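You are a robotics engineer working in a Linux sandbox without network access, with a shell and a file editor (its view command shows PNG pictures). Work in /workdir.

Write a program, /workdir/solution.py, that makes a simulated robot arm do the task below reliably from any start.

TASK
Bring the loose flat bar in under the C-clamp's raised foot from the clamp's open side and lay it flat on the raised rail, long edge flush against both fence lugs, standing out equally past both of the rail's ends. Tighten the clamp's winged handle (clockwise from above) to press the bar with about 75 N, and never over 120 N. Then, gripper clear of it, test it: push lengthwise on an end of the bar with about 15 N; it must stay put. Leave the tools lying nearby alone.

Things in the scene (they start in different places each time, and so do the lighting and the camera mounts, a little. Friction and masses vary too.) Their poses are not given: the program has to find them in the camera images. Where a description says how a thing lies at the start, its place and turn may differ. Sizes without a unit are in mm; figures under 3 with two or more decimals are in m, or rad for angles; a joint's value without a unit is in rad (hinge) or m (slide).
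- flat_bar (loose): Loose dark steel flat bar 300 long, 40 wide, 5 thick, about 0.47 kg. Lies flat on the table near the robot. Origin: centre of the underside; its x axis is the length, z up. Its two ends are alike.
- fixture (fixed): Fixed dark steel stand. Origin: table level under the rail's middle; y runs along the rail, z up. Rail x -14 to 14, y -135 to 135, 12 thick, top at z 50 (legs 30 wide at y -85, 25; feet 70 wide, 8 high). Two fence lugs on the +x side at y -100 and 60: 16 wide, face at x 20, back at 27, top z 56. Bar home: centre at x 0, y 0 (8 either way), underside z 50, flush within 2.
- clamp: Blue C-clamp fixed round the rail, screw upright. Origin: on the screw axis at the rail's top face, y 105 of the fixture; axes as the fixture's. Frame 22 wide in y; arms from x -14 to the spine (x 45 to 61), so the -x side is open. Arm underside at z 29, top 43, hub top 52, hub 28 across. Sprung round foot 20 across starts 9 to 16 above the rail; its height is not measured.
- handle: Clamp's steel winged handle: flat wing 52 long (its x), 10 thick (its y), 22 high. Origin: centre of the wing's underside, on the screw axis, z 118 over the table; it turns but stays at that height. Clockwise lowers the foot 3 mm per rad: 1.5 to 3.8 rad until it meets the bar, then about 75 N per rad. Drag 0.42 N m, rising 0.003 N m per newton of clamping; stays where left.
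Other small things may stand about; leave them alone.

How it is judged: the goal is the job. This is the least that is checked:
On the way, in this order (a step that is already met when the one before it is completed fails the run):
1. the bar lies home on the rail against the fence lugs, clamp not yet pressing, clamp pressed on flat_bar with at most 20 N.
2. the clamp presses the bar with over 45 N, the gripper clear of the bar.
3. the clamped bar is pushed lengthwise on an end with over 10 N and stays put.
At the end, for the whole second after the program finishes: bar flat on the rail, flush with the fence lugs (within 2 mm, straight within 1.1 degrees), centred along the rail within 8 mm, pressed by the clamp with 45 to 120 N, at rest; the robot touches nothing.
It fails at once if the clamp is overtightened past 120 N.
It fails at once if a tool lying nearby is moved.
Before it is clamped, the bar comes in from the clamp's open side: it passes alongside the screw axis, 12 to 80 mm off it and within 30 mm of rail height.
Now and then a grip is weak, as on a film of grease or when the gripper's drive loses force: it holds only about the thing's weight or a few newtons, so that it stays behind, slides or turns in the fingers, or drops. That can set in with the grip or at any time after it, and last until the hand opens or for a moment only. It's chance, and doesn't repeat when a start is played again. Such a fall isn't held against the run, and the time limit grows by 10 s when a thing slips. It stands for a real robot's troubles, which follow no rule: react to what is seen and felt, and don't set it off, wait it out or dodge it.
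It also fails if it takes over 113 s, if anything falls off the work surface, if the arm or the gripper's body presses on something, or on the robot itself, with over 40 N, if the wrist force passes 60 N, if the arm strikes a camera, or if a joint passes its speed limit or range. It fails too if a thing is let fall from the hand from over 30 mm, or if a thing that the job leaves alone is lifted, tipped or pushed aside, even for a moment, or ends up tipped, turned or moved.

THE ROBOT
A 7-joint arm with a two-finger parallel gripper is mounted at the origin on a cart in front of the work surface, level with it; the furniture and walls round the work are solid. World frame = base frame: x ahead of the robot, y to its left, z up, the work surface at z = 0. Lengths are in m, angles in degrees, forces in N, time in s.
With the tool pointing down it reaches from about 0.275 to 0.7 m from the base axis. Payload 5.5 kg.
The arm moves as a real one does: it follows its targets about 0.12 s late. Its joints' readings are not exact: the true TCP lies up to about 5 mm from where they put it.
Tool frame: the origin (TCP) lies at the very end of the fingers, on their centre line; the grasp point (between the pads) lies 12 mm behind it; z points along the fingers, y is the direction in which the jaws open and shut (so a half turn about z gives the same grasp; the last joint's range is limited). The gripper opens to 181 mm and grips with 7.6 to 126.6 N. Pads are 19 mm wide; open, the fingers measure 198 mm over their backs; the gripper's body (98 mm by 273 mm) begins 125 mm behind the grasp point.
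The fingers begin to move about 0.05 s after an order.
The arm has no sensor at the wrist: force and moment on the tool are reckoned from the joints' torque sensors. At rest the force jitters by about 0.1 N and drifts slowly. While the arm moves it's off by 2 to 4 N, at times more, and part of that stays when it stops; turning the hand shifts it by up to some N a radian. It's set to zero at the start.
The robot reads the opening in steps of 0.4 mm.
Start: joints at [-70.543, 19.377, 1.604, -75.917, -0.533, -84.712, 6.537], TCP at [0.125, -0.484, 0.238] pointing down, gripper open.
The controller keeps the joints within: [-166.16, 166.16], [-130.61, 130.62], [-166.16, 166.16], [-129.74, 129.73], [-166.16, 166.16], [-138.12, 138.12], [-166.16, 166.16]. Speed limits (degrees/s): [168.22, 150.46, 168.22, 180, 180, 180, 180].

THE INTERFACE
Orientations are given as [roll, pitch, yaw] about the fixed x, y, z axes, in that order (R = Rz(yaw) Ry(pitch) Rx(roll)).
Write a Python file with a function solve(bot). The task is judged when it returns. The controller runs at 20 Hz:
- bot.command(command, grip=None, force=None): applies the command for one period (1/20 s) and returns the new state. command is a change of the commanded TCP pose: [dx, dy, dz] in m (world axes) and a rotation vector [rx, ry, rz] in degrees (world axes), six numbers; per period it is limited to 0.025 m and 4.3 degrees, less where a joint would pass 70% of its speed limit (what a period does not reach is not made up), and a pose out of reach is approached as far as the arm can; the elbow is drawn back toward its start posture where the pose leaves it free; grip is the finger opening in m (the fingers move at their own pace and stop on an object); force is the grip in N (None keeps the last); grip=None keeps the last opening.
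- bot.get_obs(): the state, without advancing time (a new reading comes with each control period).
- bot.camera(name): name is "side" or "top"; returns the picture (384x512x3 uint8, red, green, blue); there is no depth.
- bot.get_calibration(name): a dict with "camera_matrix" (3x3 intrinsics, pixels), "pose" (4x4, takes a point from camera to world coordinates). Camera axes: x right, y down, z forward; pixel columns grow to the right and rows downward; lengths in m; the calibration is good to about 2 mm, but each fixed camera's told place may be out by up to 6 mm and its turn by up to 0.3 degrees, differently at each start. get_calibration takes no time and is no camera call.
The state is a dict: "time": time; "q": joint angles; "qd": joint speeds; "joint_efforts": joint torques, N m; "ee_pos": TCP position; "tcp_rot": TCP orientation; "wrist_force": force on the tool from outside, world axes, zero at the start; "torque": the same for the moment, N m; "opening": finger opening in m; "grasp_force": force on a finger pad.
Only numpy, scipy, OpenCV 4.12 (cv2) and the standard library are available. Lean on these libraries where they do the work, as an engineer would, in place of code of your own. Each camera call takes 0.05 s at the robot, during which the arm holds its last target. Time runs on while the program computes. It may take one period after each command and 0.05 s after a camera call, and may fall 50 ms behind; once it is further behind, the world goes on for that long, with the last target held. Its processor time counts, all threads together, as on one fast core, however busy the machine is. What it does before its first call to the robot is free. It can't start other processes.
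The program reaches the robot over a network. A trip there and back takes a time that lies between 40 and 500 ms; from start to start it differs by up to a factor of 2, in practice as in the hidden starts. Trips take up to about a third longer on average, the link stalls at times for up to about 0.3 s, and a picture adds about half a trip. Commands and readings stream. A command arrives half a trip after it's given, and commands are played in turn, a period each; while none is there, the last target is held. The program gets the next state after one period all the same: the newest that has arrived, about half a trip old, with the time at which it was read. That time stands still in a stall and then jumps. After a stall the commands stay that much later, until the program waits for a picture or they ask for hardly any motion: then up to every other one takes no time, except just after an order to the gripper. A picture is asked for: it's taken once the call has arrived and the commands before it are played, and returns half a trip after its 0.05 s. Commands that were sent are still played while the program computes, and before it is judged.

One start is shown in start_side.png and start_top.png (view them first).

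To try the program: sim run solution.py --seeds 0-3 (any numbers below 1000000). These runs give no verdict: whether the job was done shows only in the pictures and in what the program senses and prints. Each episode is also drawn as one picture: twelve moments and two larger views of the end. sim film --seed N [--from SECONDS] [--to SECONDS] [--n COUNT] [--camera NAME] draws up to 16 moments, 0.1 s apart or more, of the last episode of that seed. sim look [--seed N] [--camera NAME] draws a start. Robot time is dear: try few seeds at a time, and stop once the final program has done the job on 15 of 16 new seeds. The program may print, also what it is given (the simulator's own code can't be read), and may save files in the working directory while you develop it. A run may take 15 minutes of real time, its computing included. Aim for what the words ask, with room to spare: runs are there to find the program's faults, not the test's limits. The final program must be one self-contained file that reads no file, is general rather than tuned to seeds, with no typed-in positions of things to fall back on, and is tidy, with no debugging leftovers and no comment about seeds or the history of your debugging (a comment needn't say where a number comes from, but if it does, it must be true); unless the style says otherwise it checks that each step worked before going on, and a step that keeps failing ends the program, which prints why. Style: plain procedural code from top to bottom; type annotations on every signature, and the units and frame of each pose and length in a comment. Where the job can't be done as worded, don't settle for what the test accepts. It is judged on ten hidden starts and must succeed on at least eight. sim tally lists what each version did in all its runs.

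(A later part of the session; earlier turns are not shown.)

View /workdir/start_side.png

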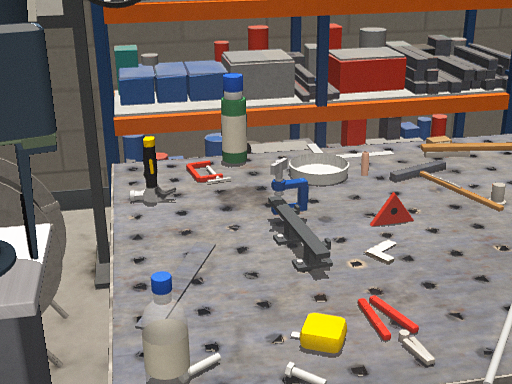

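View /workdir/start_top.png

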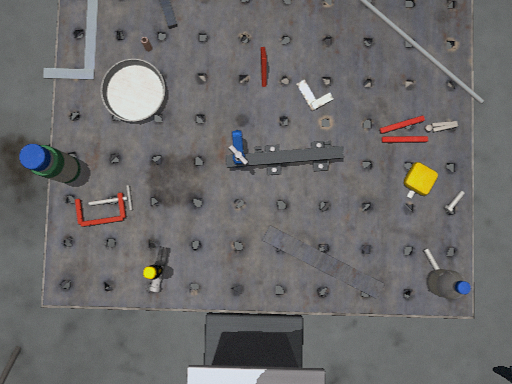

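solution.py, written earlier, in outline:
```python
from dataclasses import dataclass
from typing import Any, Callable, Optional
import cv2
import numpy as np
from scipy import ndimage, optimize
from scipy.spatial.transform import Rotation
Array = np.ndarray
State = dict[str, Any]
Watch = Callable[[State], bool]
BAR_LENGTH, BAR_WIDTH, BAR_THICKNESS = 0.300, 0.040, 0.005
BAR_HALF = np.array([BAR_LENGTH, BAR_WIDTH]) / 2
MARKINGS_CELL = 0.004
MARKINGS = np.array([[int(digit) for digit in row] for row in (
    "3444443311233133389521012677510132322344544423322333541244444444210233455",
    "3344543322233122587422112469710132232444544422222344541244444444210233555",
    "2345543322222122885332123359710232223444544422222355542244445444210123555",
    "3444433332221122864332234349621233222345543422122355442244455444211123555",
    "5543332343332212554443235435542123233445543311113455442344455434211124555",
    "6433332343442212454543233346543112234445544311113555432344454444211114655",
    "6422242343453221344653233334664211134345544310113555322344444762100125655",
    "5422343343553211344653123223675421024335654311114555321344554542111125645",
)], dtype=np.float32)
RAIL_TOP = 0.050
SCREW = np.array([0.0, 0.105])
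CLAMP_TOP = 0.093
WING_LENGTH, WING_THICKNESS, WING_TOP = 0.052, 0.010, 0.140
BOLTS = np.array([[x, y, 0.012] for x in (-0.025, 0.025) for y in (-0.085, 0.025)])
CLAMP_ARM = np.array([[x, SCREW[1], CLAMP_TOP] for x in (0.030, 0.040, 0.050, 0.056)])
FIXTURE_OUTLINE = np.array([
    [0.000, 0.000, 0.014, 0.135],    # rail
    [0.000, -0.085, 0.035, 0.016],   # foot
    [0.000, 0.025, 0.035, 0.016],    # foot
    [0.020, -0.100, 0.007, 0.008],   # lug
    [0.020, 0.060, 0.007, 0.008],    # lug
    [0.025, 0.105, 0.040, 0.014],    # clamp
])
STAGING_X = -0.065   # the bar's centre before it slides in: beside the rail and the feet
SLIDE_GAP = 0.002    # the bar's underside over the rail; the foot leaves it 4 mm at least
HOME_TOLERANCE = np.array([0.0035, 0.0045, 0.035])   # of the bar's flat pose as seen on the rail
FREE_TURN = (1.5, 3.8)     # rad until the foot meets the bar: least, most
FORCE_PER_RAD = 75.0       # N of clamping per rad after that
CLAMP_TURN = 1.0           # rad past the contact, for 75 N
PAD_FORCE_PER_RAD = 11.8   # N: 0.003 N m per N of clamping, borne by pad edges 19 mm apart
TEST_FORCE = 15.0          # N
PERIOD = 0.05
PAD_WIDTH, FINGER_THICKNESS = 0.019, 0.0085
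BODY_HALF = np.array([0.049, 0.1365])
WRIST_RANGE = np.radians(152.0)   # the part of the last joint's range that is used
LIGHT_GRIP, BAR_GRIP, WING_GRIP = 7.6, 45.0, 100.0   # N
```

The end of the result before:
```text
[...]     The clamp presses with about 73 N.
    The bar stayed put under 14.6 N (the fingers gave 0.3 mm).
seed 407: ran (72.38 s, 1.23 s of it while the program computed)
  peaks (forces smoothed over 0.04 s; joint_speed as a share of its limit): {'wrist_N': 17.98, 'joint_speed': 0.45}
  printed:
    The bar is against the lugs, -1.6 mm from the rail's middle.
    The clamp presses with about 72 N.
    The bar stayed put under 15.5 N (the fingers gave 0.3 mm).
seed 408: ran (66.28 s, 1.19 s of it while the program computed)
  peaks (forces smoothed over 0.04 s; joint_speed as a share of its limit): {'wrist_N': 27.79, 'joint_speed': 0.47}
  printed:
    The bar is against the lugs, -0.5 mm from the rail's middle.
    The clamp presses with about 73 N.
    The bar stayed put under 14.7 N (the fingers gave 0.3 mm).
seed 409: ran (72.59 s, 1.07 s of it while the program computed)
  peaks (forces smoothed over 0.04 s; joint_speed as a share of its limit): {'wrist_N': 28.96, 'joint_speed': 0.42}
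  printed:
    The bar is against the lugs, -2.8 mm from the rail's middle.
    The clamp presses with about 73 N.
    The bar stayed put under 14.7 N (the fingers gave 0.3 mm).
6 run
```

```bash
cd /workdir && sim run solution.py --seeds 410-415 | grep -v drawn; sim tally | tail -3
```

```text
seed 410: ran (86.44 s, 1.24 s of it while the program computed)
  peaks (forces smoothed over 0.04 s; joint_speed as a share of its limit): {'wrist_N': 27.82, 'joint_speed': 0.42}
  printed:
    The bar is against the lugs, -0.5 mm from the rail's middle.
    The clamp presses with about 73 N.
    The bar stayed put under 16.8 N (the fingers gave 0.3 mm).
seed 411: ran (86.62 s, 2.17 s of it while the program computed)
  peaks (forces smoothed over 0.04 s; joint_speed as a share of its limit): {'wrist_N': 27.61, 'joint_speed': 0.42}
  printed:
    The bar is not where it should be: looking for it.
    The bar is against the lugs, -1.5 mm from the rail's middle.
    The clamp presses with about 73 N.
    The bar stayed put under 14.7 N (the fingers gave 0.4 mm).
seed 412: ran (84.97 s, 1.26 s of it while the program computed)
  peaks (forces smoothed over 0.04 s; joint_speed as a share of its limit): {'wrist_N': 28.28, 'joint_speed': 0.42}
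  printed:
    The bar is against the lugs, +0.5 mm from the rail's middle.
    The clamp presses with about 72 N.
    The bar stayed put under 14.7 N (the fingers gave 0.3 mm).
seed 413: ran (75.43 s, 1.21 s of it while the program computed)
  peaks (forces smoothed over 0.04 s; joint_speed as a share of its limit): {'wrist_N': 29.31, 'joint_speed': 0.42}
  printed:
    The bar is against the lugs, -1.6 mm from the rail's middle.
    The clamp presses with about 73 N.
    The bar stayed put under 17.4 N (the fingers gave 0.4 mm).
seed 414: ran (67.62 s, 1.18 s of it while the program computed)
  peaks (forces smoothed over 0.04 s; joint_speed as a share of its limit): {'wrist_N': 25.85, 'joint_speed': 0.42}
  printed:
    The bar is against the lugs, -1.5 mm from the rail's middle.
    The clamp presses with about 73 N.
    The bar stayed put under 16.6 N (the fingers gave 0.3 mm).
seed 415: ran (71.54 s, 1.23 s of it while the program computed)
  peaks (forces smoothed over 0.04 s; joint_speed as a share of its limit): {'wrist_N': 21.61, 'joint_speed': 0.42}
  printed:
    The bar is against the lugs, -1.5 mm from the rail's middle.
    The clamp presses with about 73 N.
    The bar stayed put under 16.9 N (the fingers gave 0.4 mm).
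6 run
version 18, dev/logged.py: 1 runs, on seeds 3; peak wrist force 64 N, highest fall 6 mm, largest shift of a thing to be left alone 0 mm
version 19, dev/logged.py: 1 runs, on seeds 3; peak wrist force 34 N, highest fall 12 mm, largest shift of a thing to be left alone 0 mm
version 20, solution.py as it stands: 16 runs, on seeds 400-415; peak wrist force 30 N, highest fall 0 mm, largest shift of a thing to be left alone 3 mm
```

```bash
cd /workdir && sim tally --help; sim --help; ls -t pics | head -20
```

View /workdir/pics/film_72_400.png

```text
usage: sim tally [-h] [program]

positional arguments:
  program

options:
  -h, --help  show this help message and exit
usage: sim [-h] {run,look,film,tally} ...

positional arguments:
  {run,look,film,tally}

options:
  -h, --help            show this help message and exit
film_84_415.png
film_84_414.png
film_84_413.png
film_84_412.png
film_84_411.png
film_84_410.png
film_78_409.png
film_78_408.png
film_78_407.png
film_78_406.png
film_78_405.png
film_78_404.png
film_72_403.png
film_72_402.png
film_72_401.png
film_72_400.png
film_68_3.png
film_67_3.png
part_2_3.png
part_1_3.png
```

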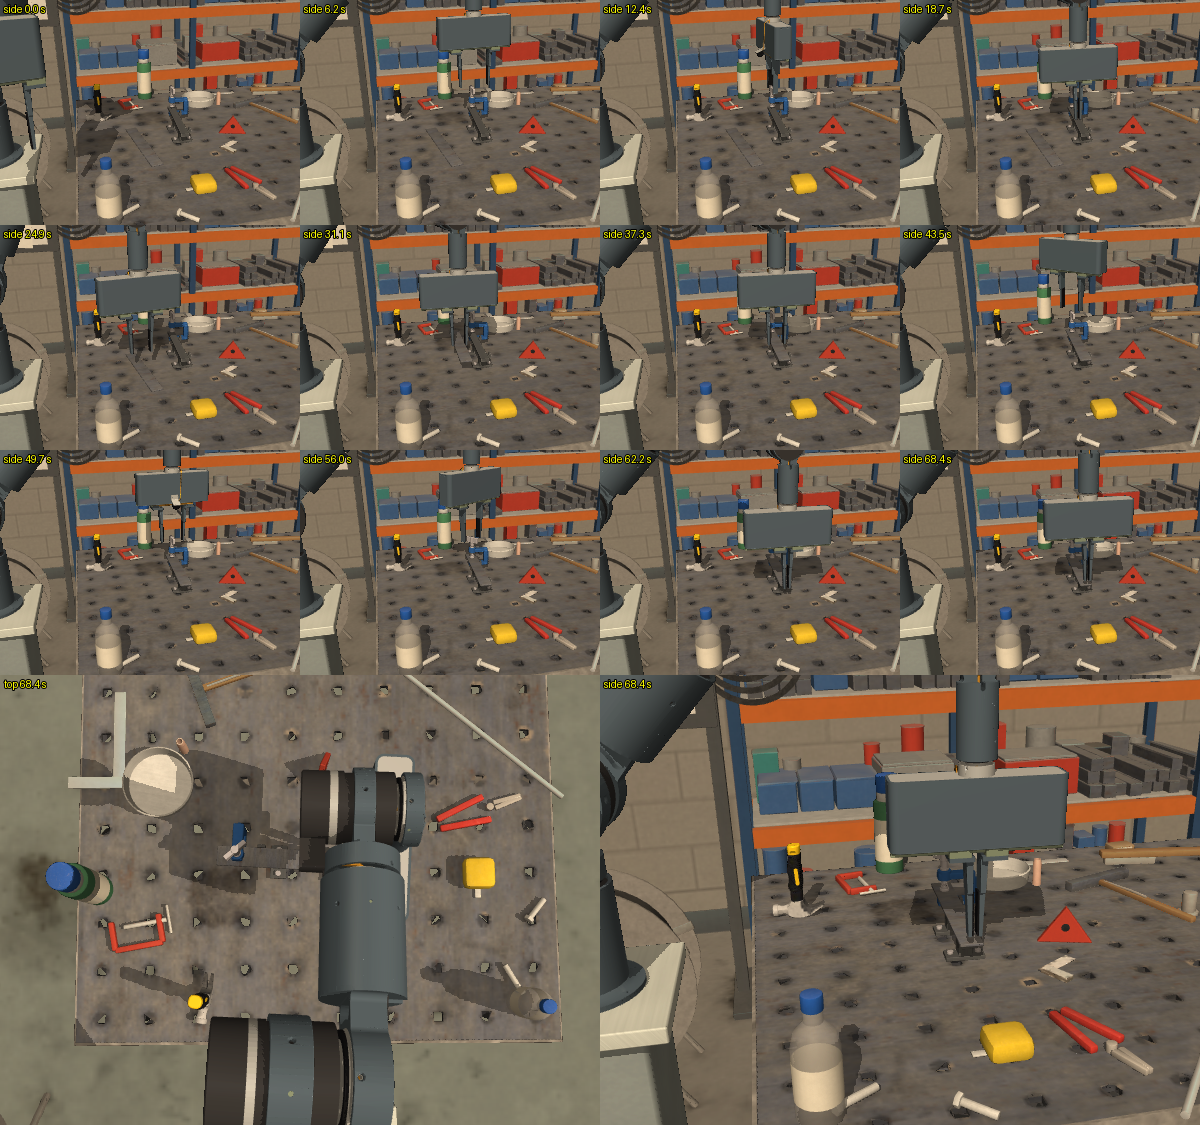

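View /workdir/pics/film_84_410.png

View /workdir/pics/film_84_411.png

View /workdir/pics/film_84_412.png

View /workdir/pics/film_78_406.png

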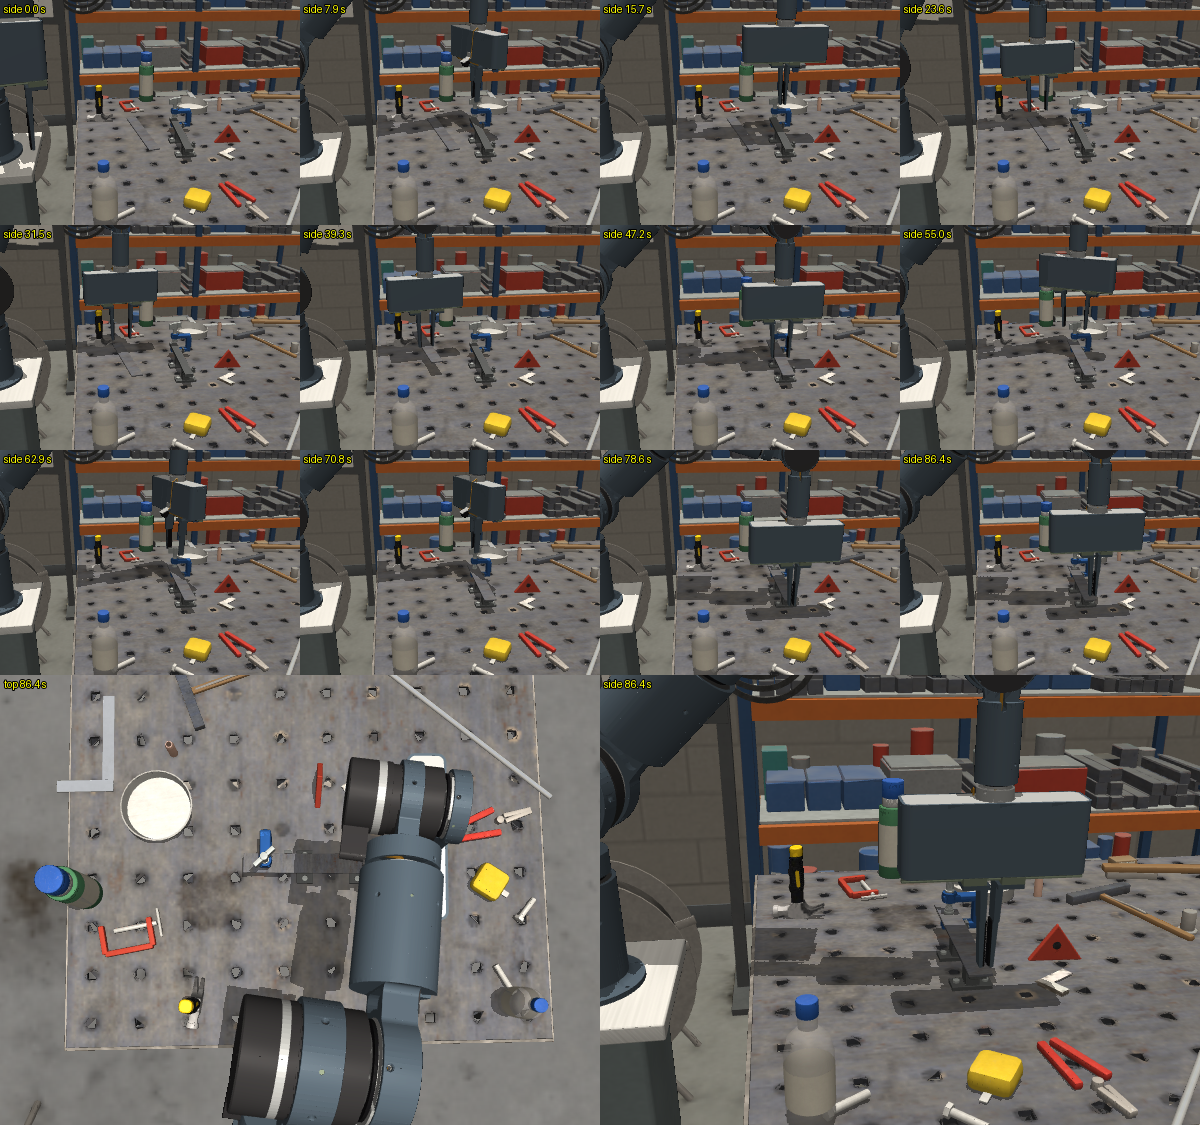

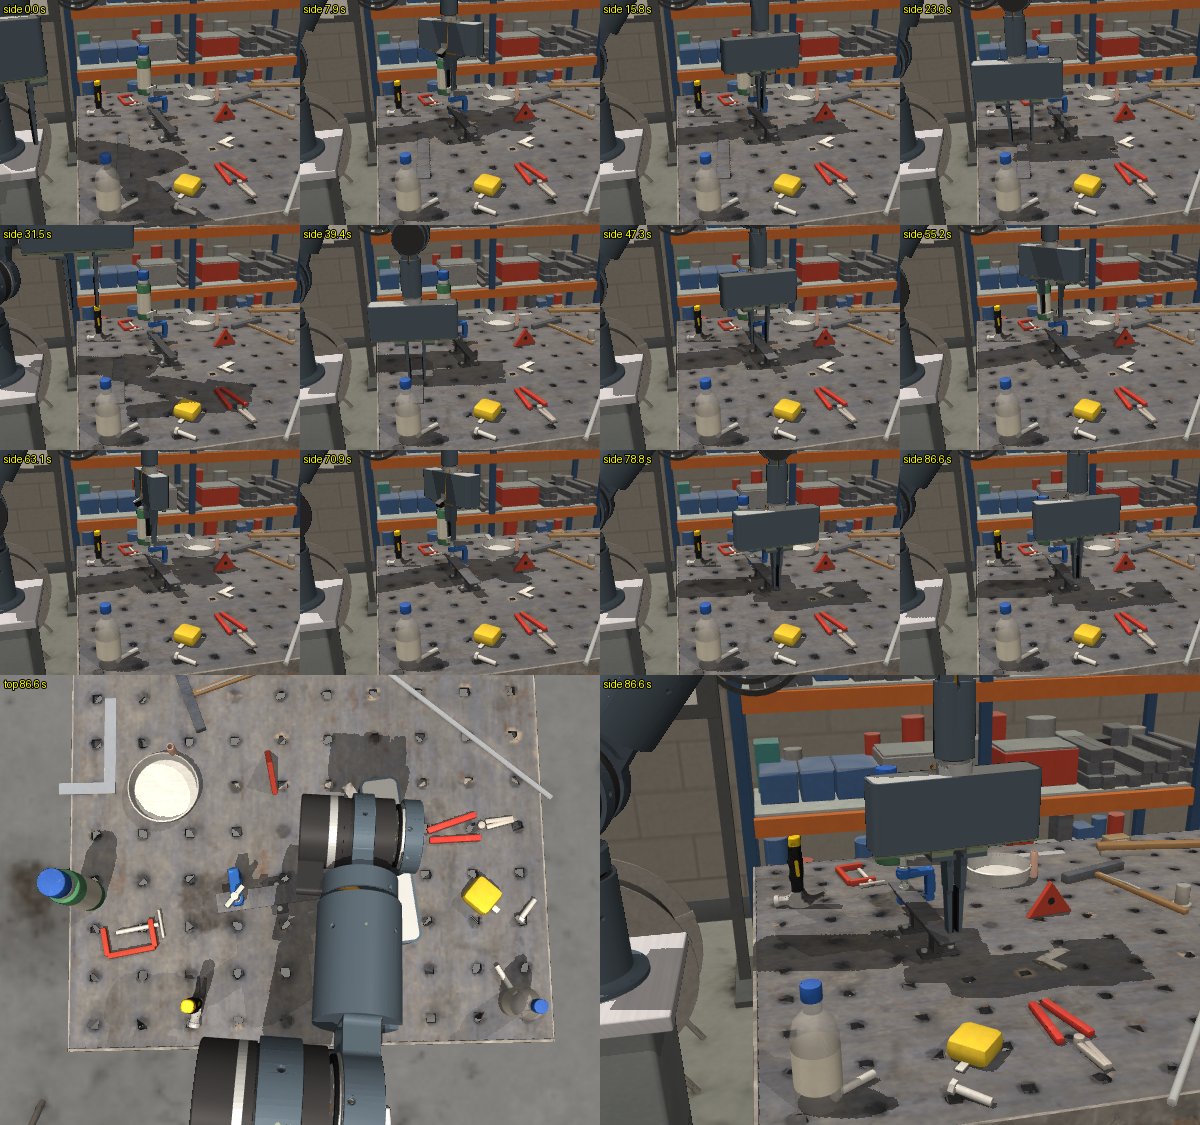

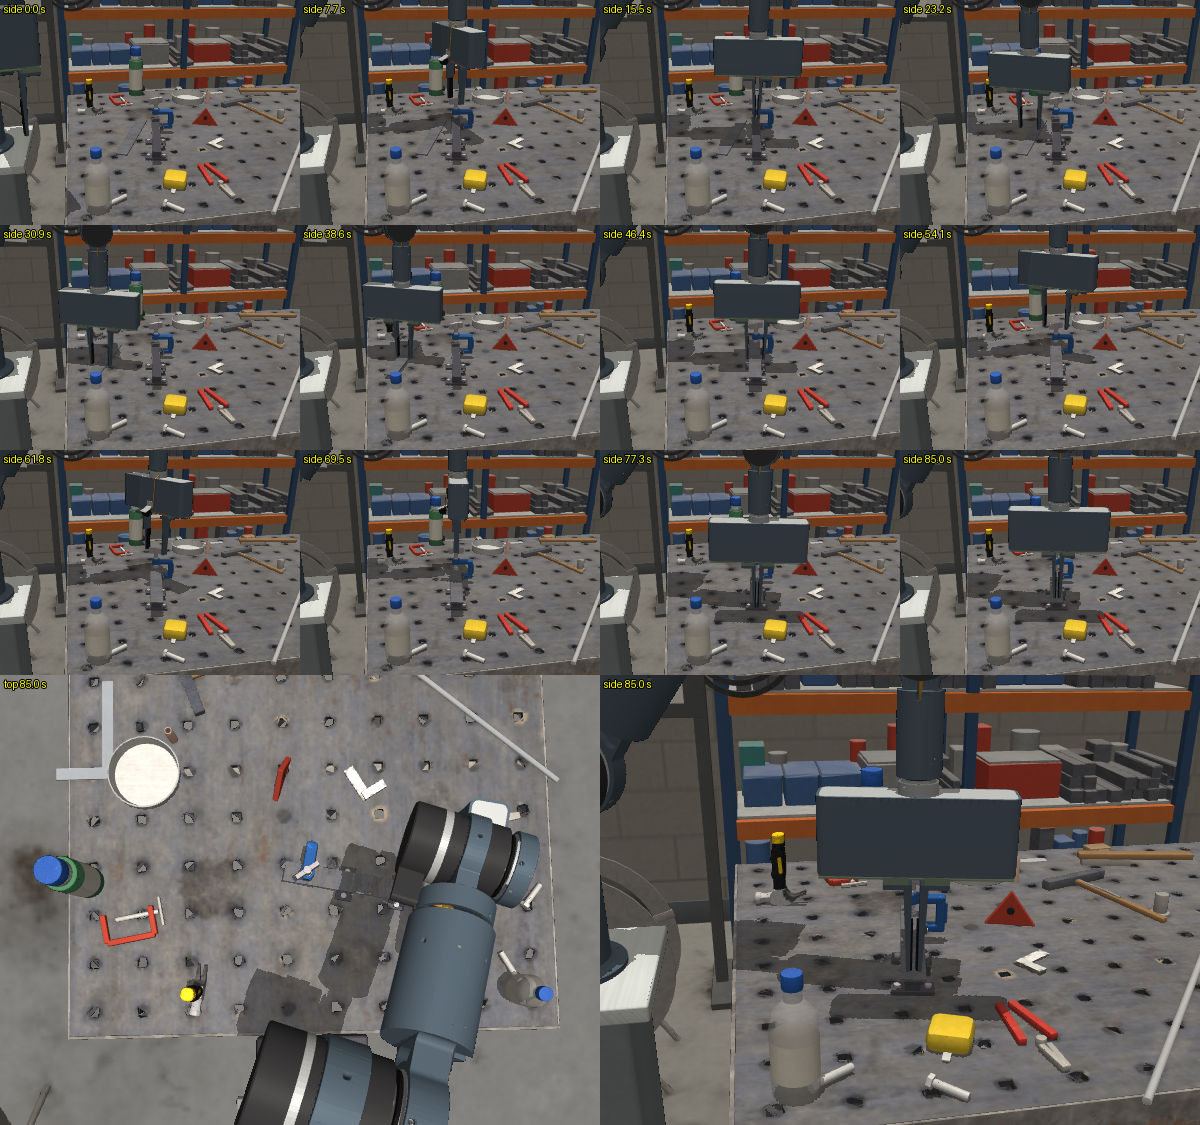

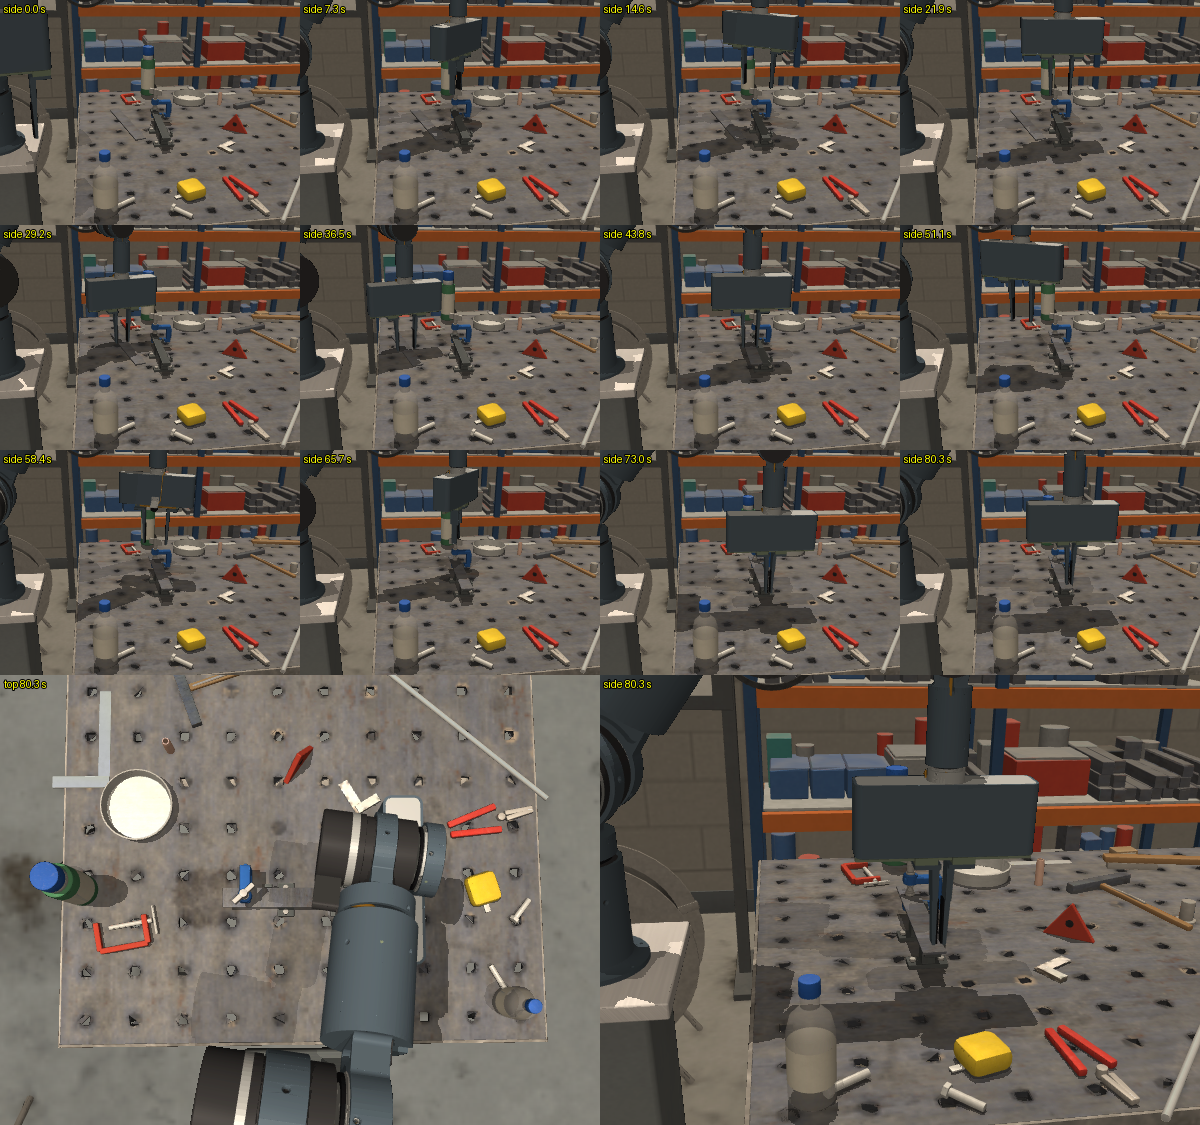

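```bash
cd /workdir && sim film --seed 410 --from 26 --to 41 --n 16 --camera side; sim film --seed 410 --from 0 --to 45 --n 4 --camera top
```

```text
picture: /workdir/pics/part_3_410.png
picture: /workdir/pics/part_4_410.png
```

View /workdir/pics/part_3_410.png

View /workdir/pics/part_4_410.png

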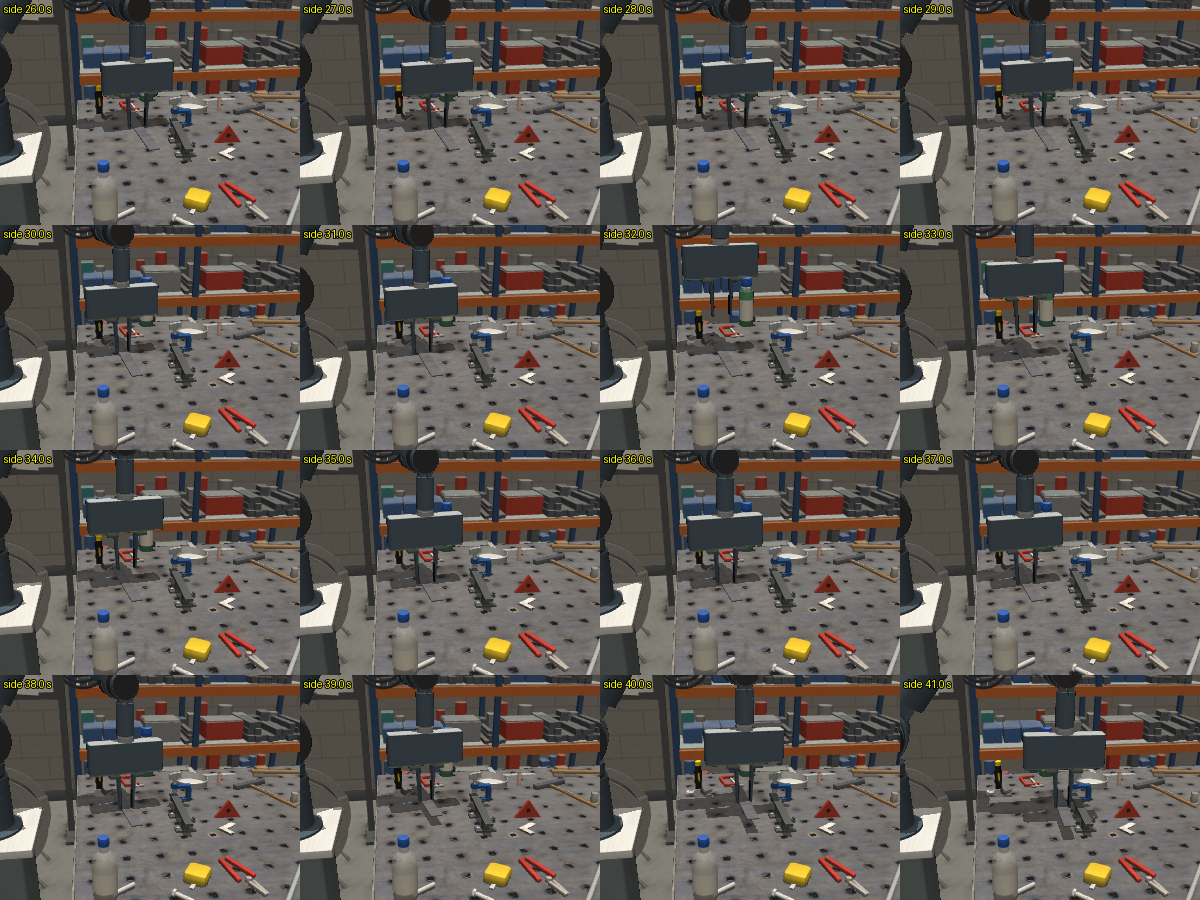

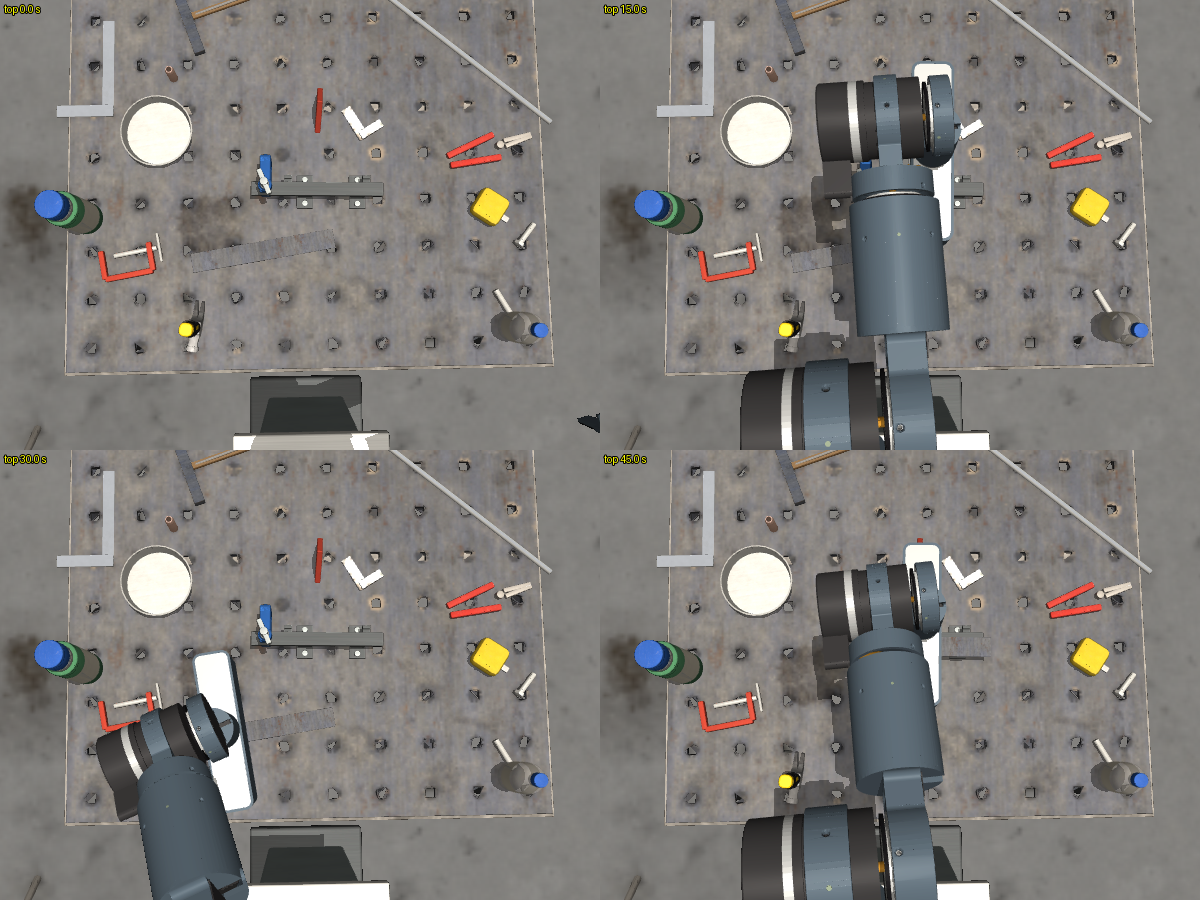

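```bash
cd /workdir && for s in $(seq 400 415); do for c in top side; do p=$(sim film --seed $s --from 0 --n 2 --camera $c | sed 's/picture: //'); cp $p /tmp/se_${c}_$s.png; done; done; python3 - <<'E'
import cv2,numpy as np
print(cv2.imread('/tmp/se_top_400.png').shape)
for c in('top','side'):
  T=[]
  for s in range(400,416):
    im=cv2.imread(f'/tmp/se_{c}_{s}.png').astype(int);h,w,_=im.shape
    a,b=im[:,:w//2],im[:,w//2:]
    d=np.clip(np.abs(a-b).max(2)*4,0,255).astype(np.uint8)
    d=cv2.cvtColor(d,cv2.COLOR_GRAY2BGR);cv2.putText(d,str(s),(5,40),0,1,(0,0,255),2)
    T.append(cv2.resize(d,(480,360),interpolation=cv2.INTER_AREA))
  cv2.imwrite(f'/tmp/diff_{c}.png',np.vstack([np.hstack(T[i:i+4]) for i in range(0,16,4)]))
E
```

View /tmp/diff_top.png

```text
(450, 1200, 3)
```

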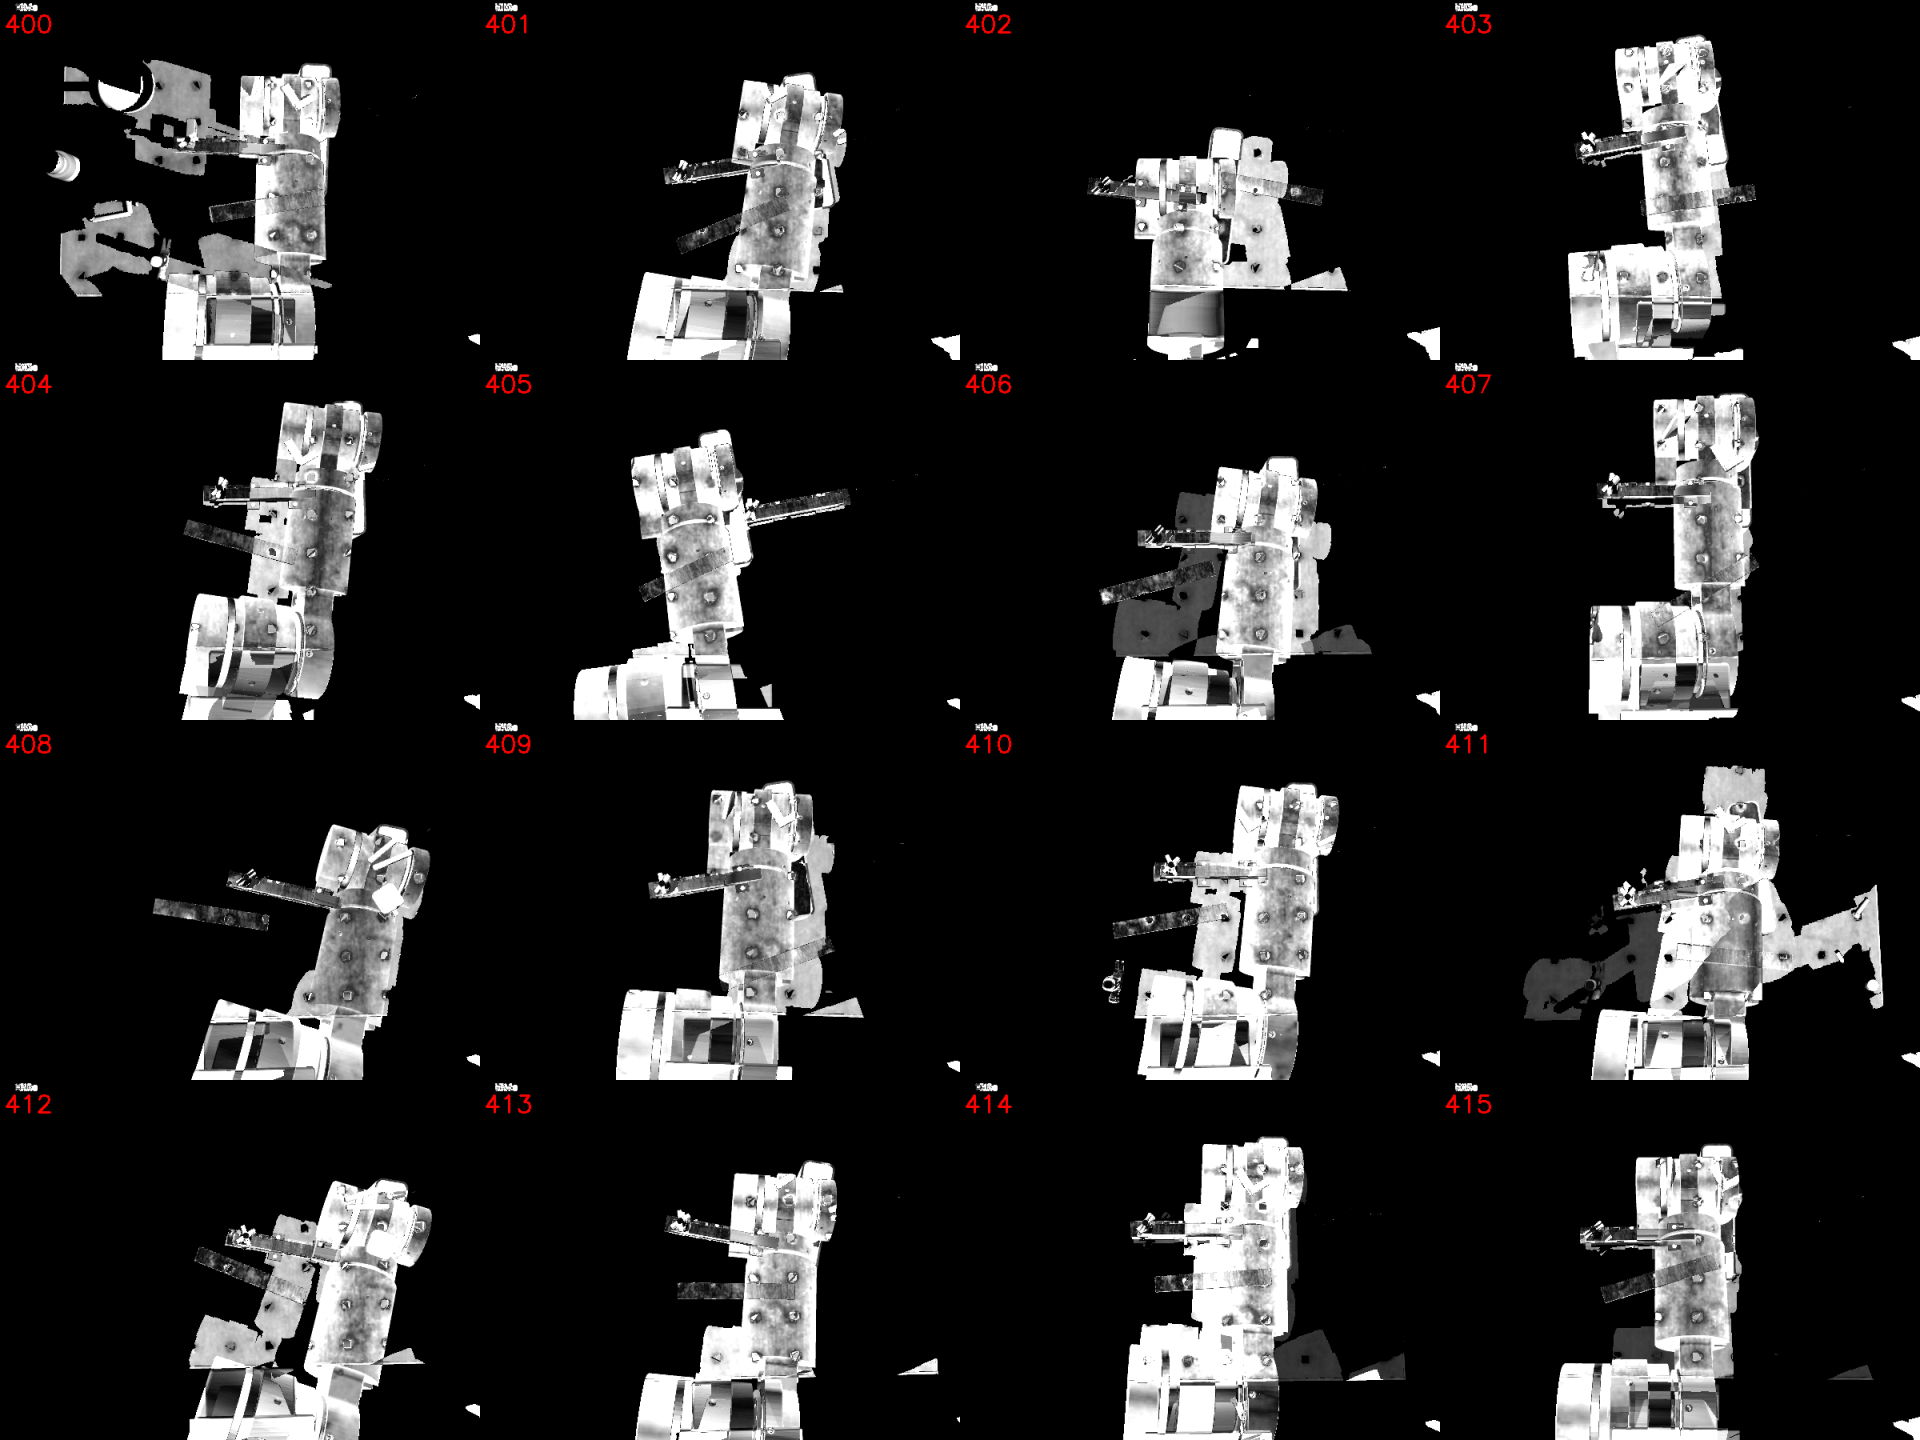

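```bash
cd /workdir && ls dev data | head -120; ls pics | sed 's/[0-9]\+/N/g' | sort | uniq -c; cat dev/grab.py; cp solution.py dev/v20.py
```

```text
data:
d0.pkl
d1.pkl
d10.pkl
d11.pkl
d2.pkl
d3.pkl
d4.pkl
d5.pkl
d6.pkl
d7.pkl
d8.pkl
d9.pkl
dbg11239.pkl
dbg18760.pkl
dbg19550.pkl
dbg20760.pkl
dbg22782.pkl
dbg29461.pkl
dbg48197.pkl
dbg49666.pkl
dbg51453.pkl
dbg62369.pkl
dbg70279.pkl
dbg71111.pkl
dbg72706.pkl
dbg73652.pkl
dbg74035.pkl
dbg7560.pkl
dbg80332.pkl
dbg82832.pkl
dbg83416.pkl
dbg8737.pkl
dbg9798.pkl
dbg99770.pkl
log.pkl
log11239.pkl
log18760.pkl
log19550.pkl
log20760.pkl
log22782.pkl
log29461.pkl
log48197.pkl
log49666.pkl
log51453.pkl
log62369.pkl
log70279.pkl
log71111.pkl
log72706.pkl
log73652.pkl
log74035.pkl
log7560.pkl
log80332.pkl
log82832.pkl
log83416.pkl
log8737.pkl
log9798.pkl
log99770.pkl
pics11239.pkl
pics18760.pkl
pics19550.pkl
pics20760.pkl
pics22782.pkl
pics29461.pkl
pics48197.pkl
pics49666.pkl
pics51453.pkl
pics62369.pkl
pics70279.pkl
pics71111.pkl
pics72706.pkl
pics73652.pkl
pics74035.pkl
pics7560.pkl
pics80332.pkl
pics82832.pkl
pics83416.pkl
pics8737.pkl
pics9798.pkl
pics99770.pkl
s12979.pkl
s16880.pkl
s19324.pkl
s2730.pkl
s27440.pkl
s31089.pkl
s40735.pkl
s42385.pkl
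s49752.pkl
s52256.pkl
s6712.pkl
s71270.pkl
s78778.pkl
s81776.pkl
s93045.pkl
s93464.pkl
s95251.pkl
s96023.pkl
stream.bin
streampics.pkl

dev:
an.py
an2.py
an3.py
dr.py
e1.py
ev.py
ev2.py
go.sh
grab.py
harness.py
injA.py
injB.py
logged.py
loosen.py
mz.py
offline.py
plot.py
pr.py
     83 film_N_N.png
    120 look_N.png
     37 part_N_N.png
import numpy as np, pickle, time, os
def solve(bot):
    o=bot.get_obs()
    d={'obs':o,'cal':{n:bot.get_calibration(n) for n in('top','side')}}
    d['top']=[bot.camera('top') for _ in range(2)]

    print(bot.command([0]*6)['time'])
    k=len(os.listdir('/workdir/data'))
    key=int(abs(d['cal']['top']['pose'][0][3])*1e7)%100000
    pickle.dump(d,open(f'/workdir/data/s{key}.pkl','wb'))
    print(key)
```

```bash
cd /workdir && ls dev; ls pics/look* | head -3; python3 -c "
import cv2;print(cv2.imread('pics/look_200.png').shape)"; cat dev/scan*.py dev/surv*.py 2>/dev/null | head -60; python3 -c "
import pickle;d=pickle.load(open('data/s2730.pkl','rb'));print(d['cal'])"
```

```text
an.py
an2.py
an3.py
dr.py
e1.py
ev.py
ev2.py
go.sh
grab.py
harness.py
injA.py
injB.py
logged.py
loosen.py
mz.py
offline.py
plot.py
pr.py
teach.py
tex.py
unstream.py
v.py
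v1.py
v2.py
v20.py
v3.py
vis.py
pics/look_100.png
pics/look_101.png
pics/look_102.png
{'top': {'camera_matrix': array([[597.19057665,   0.        , 254.06736457],
       [  0.        , 597.19057665, 188.40833083],
       [  0.        ,   0.        ,   1.        ]]), 'pose': array([[-0.01020851, -0.99500795,  0.09927218,  0.43027302],
       [-0.99986213,  0.00885702, -0.01404515,  0.03184756],
       [ 0.01309578, -0.09940187, -0.99496119,  1.43454671],
       [ 0.        ,  0.        ,  0.        ,  1.        ]])}, 'side': {'camera_matrix': array([[662.81892197,   0.        , 255.64292401],
       [  0.        , 662.81892197, 183.272927  ],
       [  0.        ,   0.        ,   1.        ]]), 'pose': array([[ 0.98448459, -0.08242659,  0.15490626,  0.36083731],
       [-0.17439542, -0.36202307,  0.9157104 , -1.20447287],
       [-0.01939925, -0.92851772, -0.37078095,  0.5789691 ],
       [ 0.        ,  0.        ,  0.        ,  1.        ]])}}
[ WARN:0@0.007] global loadsave.cpp:275 findDecoder imread_('pics/look_200.png'): can't open/read file: check file path/integrity
Traceback (most recent call last):
  File "<string>", line 2, in <module>
    import cv2;print(cv2.imread('pics/look_200.png').shape)
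                     ^^^^^^^^^^^^^^^^^^^^^^^^^^^^^^^^^^^^^
AttributeError: 'NoneType' object has no attribute 'shape'
```

```bash
cd /workdir && ls pics/look* | sort -V | sed -n '1p;24p;25p;$p'; ls /tmp/*.png | head -40; ls /tmp/ | head -40; sim look --seed 410 --camera top; python3 -c "
import cv2,glob
import collections
print(collections.Counter(cv2.imread(f).shape for f in glob.glob('pics/look_*.png')))"
```

```text
pics/look_37.png
pics/look_60.png
pics/look_61.png
pics/look_156.png
/tmp/a.png
/tmp/b.png
/tmp/diff_side.png
/tmp/diff_top.png
/tmp/dr.png
/tmp/look_1.png
/tmp/look_2.png
/tmp/look_3.png
/tmp/look_4.png
/tmp/look_5.png
/tmp/look_6.png
/tmp/ms.png
/tmp/mt.png
/tmp/mz.png
/tmp/p.png
/tmp/p0.png
/tmp/s.png
/tmp/se_side_400.png
/tmp/se_side_401.png
/tmp/se_side_402.png
/tmp/se_side_403.png
/tmp/se_side_404.png
/tmp/se_side_405.png
/tmp/se_side_406.png
/tmp/se_side_407.png
/tmp/se_side_408.png
/tmp/se_side_409.png
/tmp/se_side_410.png
/tmp/se_side_411.png
/tmp/se_side_412.png
/tmp/se_side_413.png
/tmp/se_side_414.png
/tmp/se_side_415.png
/tmp/se_top_400.png
/tmp/se_top_401.png
/tmp/se_top_402.png
/tmp/se_top_403.png
/tmp/se_top_404.png
/tmp/se_top_405.png
/tmp/se_top_406.png
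a.png
b.png
bash_jobs.1000
bash_tool_99f4719c-84bd-418f-bc2f-91b79f42a208
diff_side.png
diff_top.png
dr.png
i.py
l.txt
line_io_timeout_responses
look_1.png
look_2.png
look_3.png
look_4.png
look_5.png
look_6.png
ms.png
mt.png
mz.png
o.txt
p.png
p0.png
rq
s.png
se_side_400.png
se_side_401.png
se_side_402.png
se_side_403.png
se_side_404.png
se_side_405.png
se_side_406.png
se_side_407.png
se_side_408.png
se_side_409.png
se_side_410.png
se_side_411.png
se_side_412.png
se_side_413.png
se_side_414.png
se_side_415.png
picture: /workdir/pics/look_157.png
Counter({(384, 512, 3): 121})
```

```bash
cd /workdir && cat > dev/dist.py <<'E'
import sys,glob,pickle,cv2,numpy as np
sys.path.insert(0,'/workdir')
import solution as S
from multiprocessing import Pool
cals=[pickle.load(open(f,'rb'))['cal']['top'] for f in glob.glob('data/s[0-9]*.pkl')]
from scipy.spatial.transform import Rotation as R
P=np.eye(4);P[:3,3]=np.mean([c['pose'][:3,3] for c in cals],0);P[:3,:3]=R.from_matrix([c['pose'][:3,:3] for c in cals]).mean().as_matrix()
cal={'camera_matrix':np.mean([c['camera_matrix'] for c in cals],0),'pose':P}
def back(px,z):
    v=np.linalg.solve(S.plane_to_pixels(cal,np.zeros(3),z),np.r_[px,1]);return v[:2]/v[2]
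def one(n):
    cv2.setNumThreads(1)
    im=cv2.imread(f'pics/look_{n}.png')[...,::-1].astype(np.float32)
    fx=S.find_fixture(im,cal)
    if fx is None: return n,None,None,None
    bar=S.find_bar(im,cal,fx,False)
    y=((im[...,0]-im[...,2])/(im.sum(2)+30)>.3)&((im[...,1]-im[...,2])/(im.sum(2)+30)>.25)
    y[:220]=0;y[:,230:]=0
    h=back(np.argwhere(y).mean(0)[::-1],.144) if y.sum()>20 else None
    return n,fx,bar,h
if __name__=='__main__':
    r=Pool(8).map(one,range(37,158));pickle.dump((r,cal),open('data/dist.pkl','wb'))
E
python3 dev/dist.py; python3 - <<'E'
import pickle,numpy as np,sys
sys.path.insert(0,'/workdir')
import solution as S
np.set_printoptions(precision=3,suppress=True)
r,cal=pickle.load(open('/workdir/data/dist.pkl','rb'))
ok=[x for x in r if x[1] is not None and x[2] is not None]
print(len(ok),sum(x[3] is not None for x in ok))
W=np.array([np.r_[S.to_world(f,b[:2]),np.degrees(f[2]+b[2])] for n,f,b,h in ok]);print(W.min(0),W.max(0))
B=np.array([b for n,f,b,h in ok]);print(B.min(0),B.max(0))
F=np.array([f for n,f,b,h in ok]);print(F.min(0),F.max(0))
H=np.array([h for n,f,b,h in ok if h is not None]);print(H.mean(0),H.std(0))
for n,f,b,h in ok:
    o=S.grasp_offset(b)
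    g=None
    if h is not None and o is not None:
        hand=np.r_[S.to_world(b,np.array([o,0])),b[2]]
        g=np.linalg.norm(np.maximum(np.abs(S.to_local(hand,S.to_local(f,h)))-S.BODY_HALF,0))
    if o is None or abs(o)>.015 or h is None or g<.06: print(n,f,b,S.to_world(f,b[:2]),o and round(o,3),h,g and round(g,3))
E
```

```text
120 78
[ 0.379 -0.221 50.   ] [  0.583   0.216 133.   ]
[-0.279 -0.277  0.818] [-0.001  0.347  2.311]
[ 0.51  -0.178 -0.268] [0.719 0.201 0.252]
[0.371 0.234] [0.012 0.013]
37 [ 0.673 -0.079 -0.192] [-0.166  0.085  1.493] [0.526 0.037] -0.032 [0.359 0.246] 0.162
38 [ 0.636 -0.099  0.011] [-0.184  0.222  1.982] [0.45  0.122] 0.0 None None
45 [0.708 0.059 0.01 ] [-0.19   0.113  2.311] [0.517 0.171] 0.0 None None
46 [ 0.647 -0.008 -0.238] [-0.224  0.101  2.223] [0.453 0.143] 0.0 None None
47 [ 0.706 -0.034  0.07 ] [-0.174  0.168  2.013] [0.521 0.121] 0.0 None None
48 [ 0.635 -0.032  0.066] [-0.136  0.07   1.689] [0.495 0.029] -0.064 [0.367 0.234] 0.24
50 [ 0.584 -0.03  -0.053] [-0.079  0.113  1.327] [0.511 0.087] -0.072 None None
53 [ 0.59  -0.097  0.024] [-0.074  0.16   1.146] [0.512 0.061] 0.064 None None
54 [0.695 0.089 0.081] [-0.238  0.034  1.26 ] [0.454 0.104] 0.0 None None
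56 [ 0.608 -0.017  0.244] [-0.151  0.187  1.073] [0.416 0.127] 0.0 None None
57 [ 0.528 -0.109  0.222] [-0.077  0.224  1.689] [0.404 0.093] 0.0 None None
58 [ 0.588 -0.06   0.106] [-0.155  0.294  1.526] [0.402 0.216] 0.0 None None
62 [ 0.685 -0.038 -0.139] [-0.135  0.035  1.804] [0.556 0.016] -0.044 [0.367 0.225] 0.223
67 [ 0.68  -0.067  0.252] [-0.222  0.347  1.471] [0.379 0.214] 0.0 None None
68 [ 0.633  0.071 -0.032] [-0.191 -0.     1.926] [0.443 0.077] 0.0 None None
70 [ 0.687  0.029 -0.008] [-0.165  0.027  1.927] [0.522 0.058] 0.0 None None
71 [ 0.567 -0.096 -0.078] [-0.135  0.227  1.245] [0.451 0.142] 0.0 None None
73 [0.577 0.008 0.138] [-0.136  0.062  1.909] [0.433 0.051] 0.076 None None
78 [ 0.639  0.    -0.039] [-0.219  0.042  1.976] [0.422 0.051] 0.0 None None
82 [ 0.695 -0.113 -0.167] [-0.147  0.067  1.526] [ 0.561 -0.023] -0.036 [0.37  0.223] 0.214
84 [0.608 0.122 0.032] [-0.134 -0.062  1.909] [0.476 0.057] 0.0 None None
86 [ 0.662 -0.004 -0.224] [-0.165  0.088  1.879] [0.52  0.119] 0.032 [0.385 0.234] 0.046
87 [ 0.675 -0.05  -0.122] [-0.167  0.104  1.347] [0.522 0.074] -0.028 None None
92 [0.656 0.121 0.029] [-0.185 -0.048  1.935] [0.473 0.068] 0.0 None None
95 [ 0.633  0.165 -0.217] [-0.116 -0.101  1.686] [0.498 0.091] 0.0 None None
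96 [ 0.51  -0.111  0.101] [-0.088  0.118  1.155] [ 0.411 -0.002] -0.06 None None
104 [ 0.626 -0.13  -0.249] [-0.176  0.2    2.279] [0.505 0.107] 0.0 None None
105 [0.656 0.072 0.012] [-0.242  0.078  1.48 ] [0.414 0.147] 0.0 None None
109 [0.662 0.106 0.105] [-0.205  0.02   2.066] [0.456 0.105] 0.0 None None
110 [0.708 0.039 0.163] [-0.121  0.04   1.665] [0.583 0.058] -0.028 [0.373 0.222] 0.192
112 [ 0.652  0.095 -0.2  ] [-0.148 -0.056  1.335] [0.496 0.07 ] 0.0 None None
115 [0.525 0.024 0.067] [-0.105 -0.024  1.5  ] [ 0.421 -0.007] 0.0 None None
118 [ 0.644  0.11  -0.037] [-0.161 -0.082  1.189] [0.481 0.034] 0.0 None None
119 [ 0.68  -0.142  0.092] [-0.176  0.259  1.203] [0.481 0.1  ] 0.0 None None
121 [ 0.656 -0.017  0.193] [-0.147  0.142  1.879] [0.485 0.094] 0.004 None None
123 [ 0.638 -0.011 -0.125] [-0.214  0.115  1.327] [0.44  0.129] 0.0 None None
124 [0.697 0.052 0.074] [-0.232  0.162  1.872] [0.453 0.196] 0.0 None None
126 [ 0.634  0.003 -0.147] [-0.108  0.062  1.558] [0.536 0.081] -0.036 [0.366 0.242] 0.132
127 [ 0.571 -0.153 -0.216] [-0.124  0.096  1.176] [ 0.471 -0.033] -0.024 [0.362 0.238] 0.173
129 [0.623 0.107 0.151] [-0.208 -0.033  1.468] [0.422 0.043] 0.0 None None
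130 [ 0.679 -0.071 -0.164] [-0.14   0.085  1.229] [0.555 0.035] -0.016 [0.369 0.232] 0.13
132 [ 0.627 -0.108  0.184] [-0.155  0.105  1.806] [ 0.455 -0.034] 0.044 [0.37  0.244] 0.195
134 [ 0.633 -0.001 -0.087] [-0.194 -0.01   1.882] [0.439 0.005] 0.0 None None
136 [ 0.63  -0.116  0.114] [-0.088  0.154  1.03 ] [0.525 0.026] -0.08 None None
137 [ 0.544  0.081 -0.131] [-0.091 -0.074  1.623] [0.444 0.019] 0.0 None None
138 [ 0.579 -0.178  0.236] [-0.037  0.269  1.385] [0.481 0.075] 0.0 None None
141 [0.622 0.011 0.067] [-0.115  0.124  1.231] [0.499 0.127] -0.06 None None
143 [ 0.593 -0.055  0.146] [-0.001  0.189  0.864] [0.565 0.132] 0.02 [0.363 0.251] 0.098
148 [ 0.677 -0.023  0.07 ] [-0.265  0.203  1.484] [0.398 0.161] 0.0 None None
152 [0.618 0.119 0.103] [-0.14   0.027  1.864] [0.475 0.131] -0.04 None None
153 [ 0.688 -0.151  0.014] [-0.175  0.232  2.136] [0.51  0.079] 0.0 None None
154 [ 0.559 -0.072  0.14 ] [-0.096  0.08   1.472] [ 0.453 -0.007] -0.048 [0.361 0.254] 0.263
155 [ 0.652  0.129 -0.221] [-0.205 -0.126  1.573] [0.424 0.051] 0.0 None None
156 [ 0.635  0.174 -0.109] [-0.193 -0.191  1.474] [0.423 0.006] 0.0 None None
157 [ 0.638 -0.017 -0.005] [-0.123  0.11   1.744] [0.516 0.093] 0.056 [0.362 0.226] 0.052
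```

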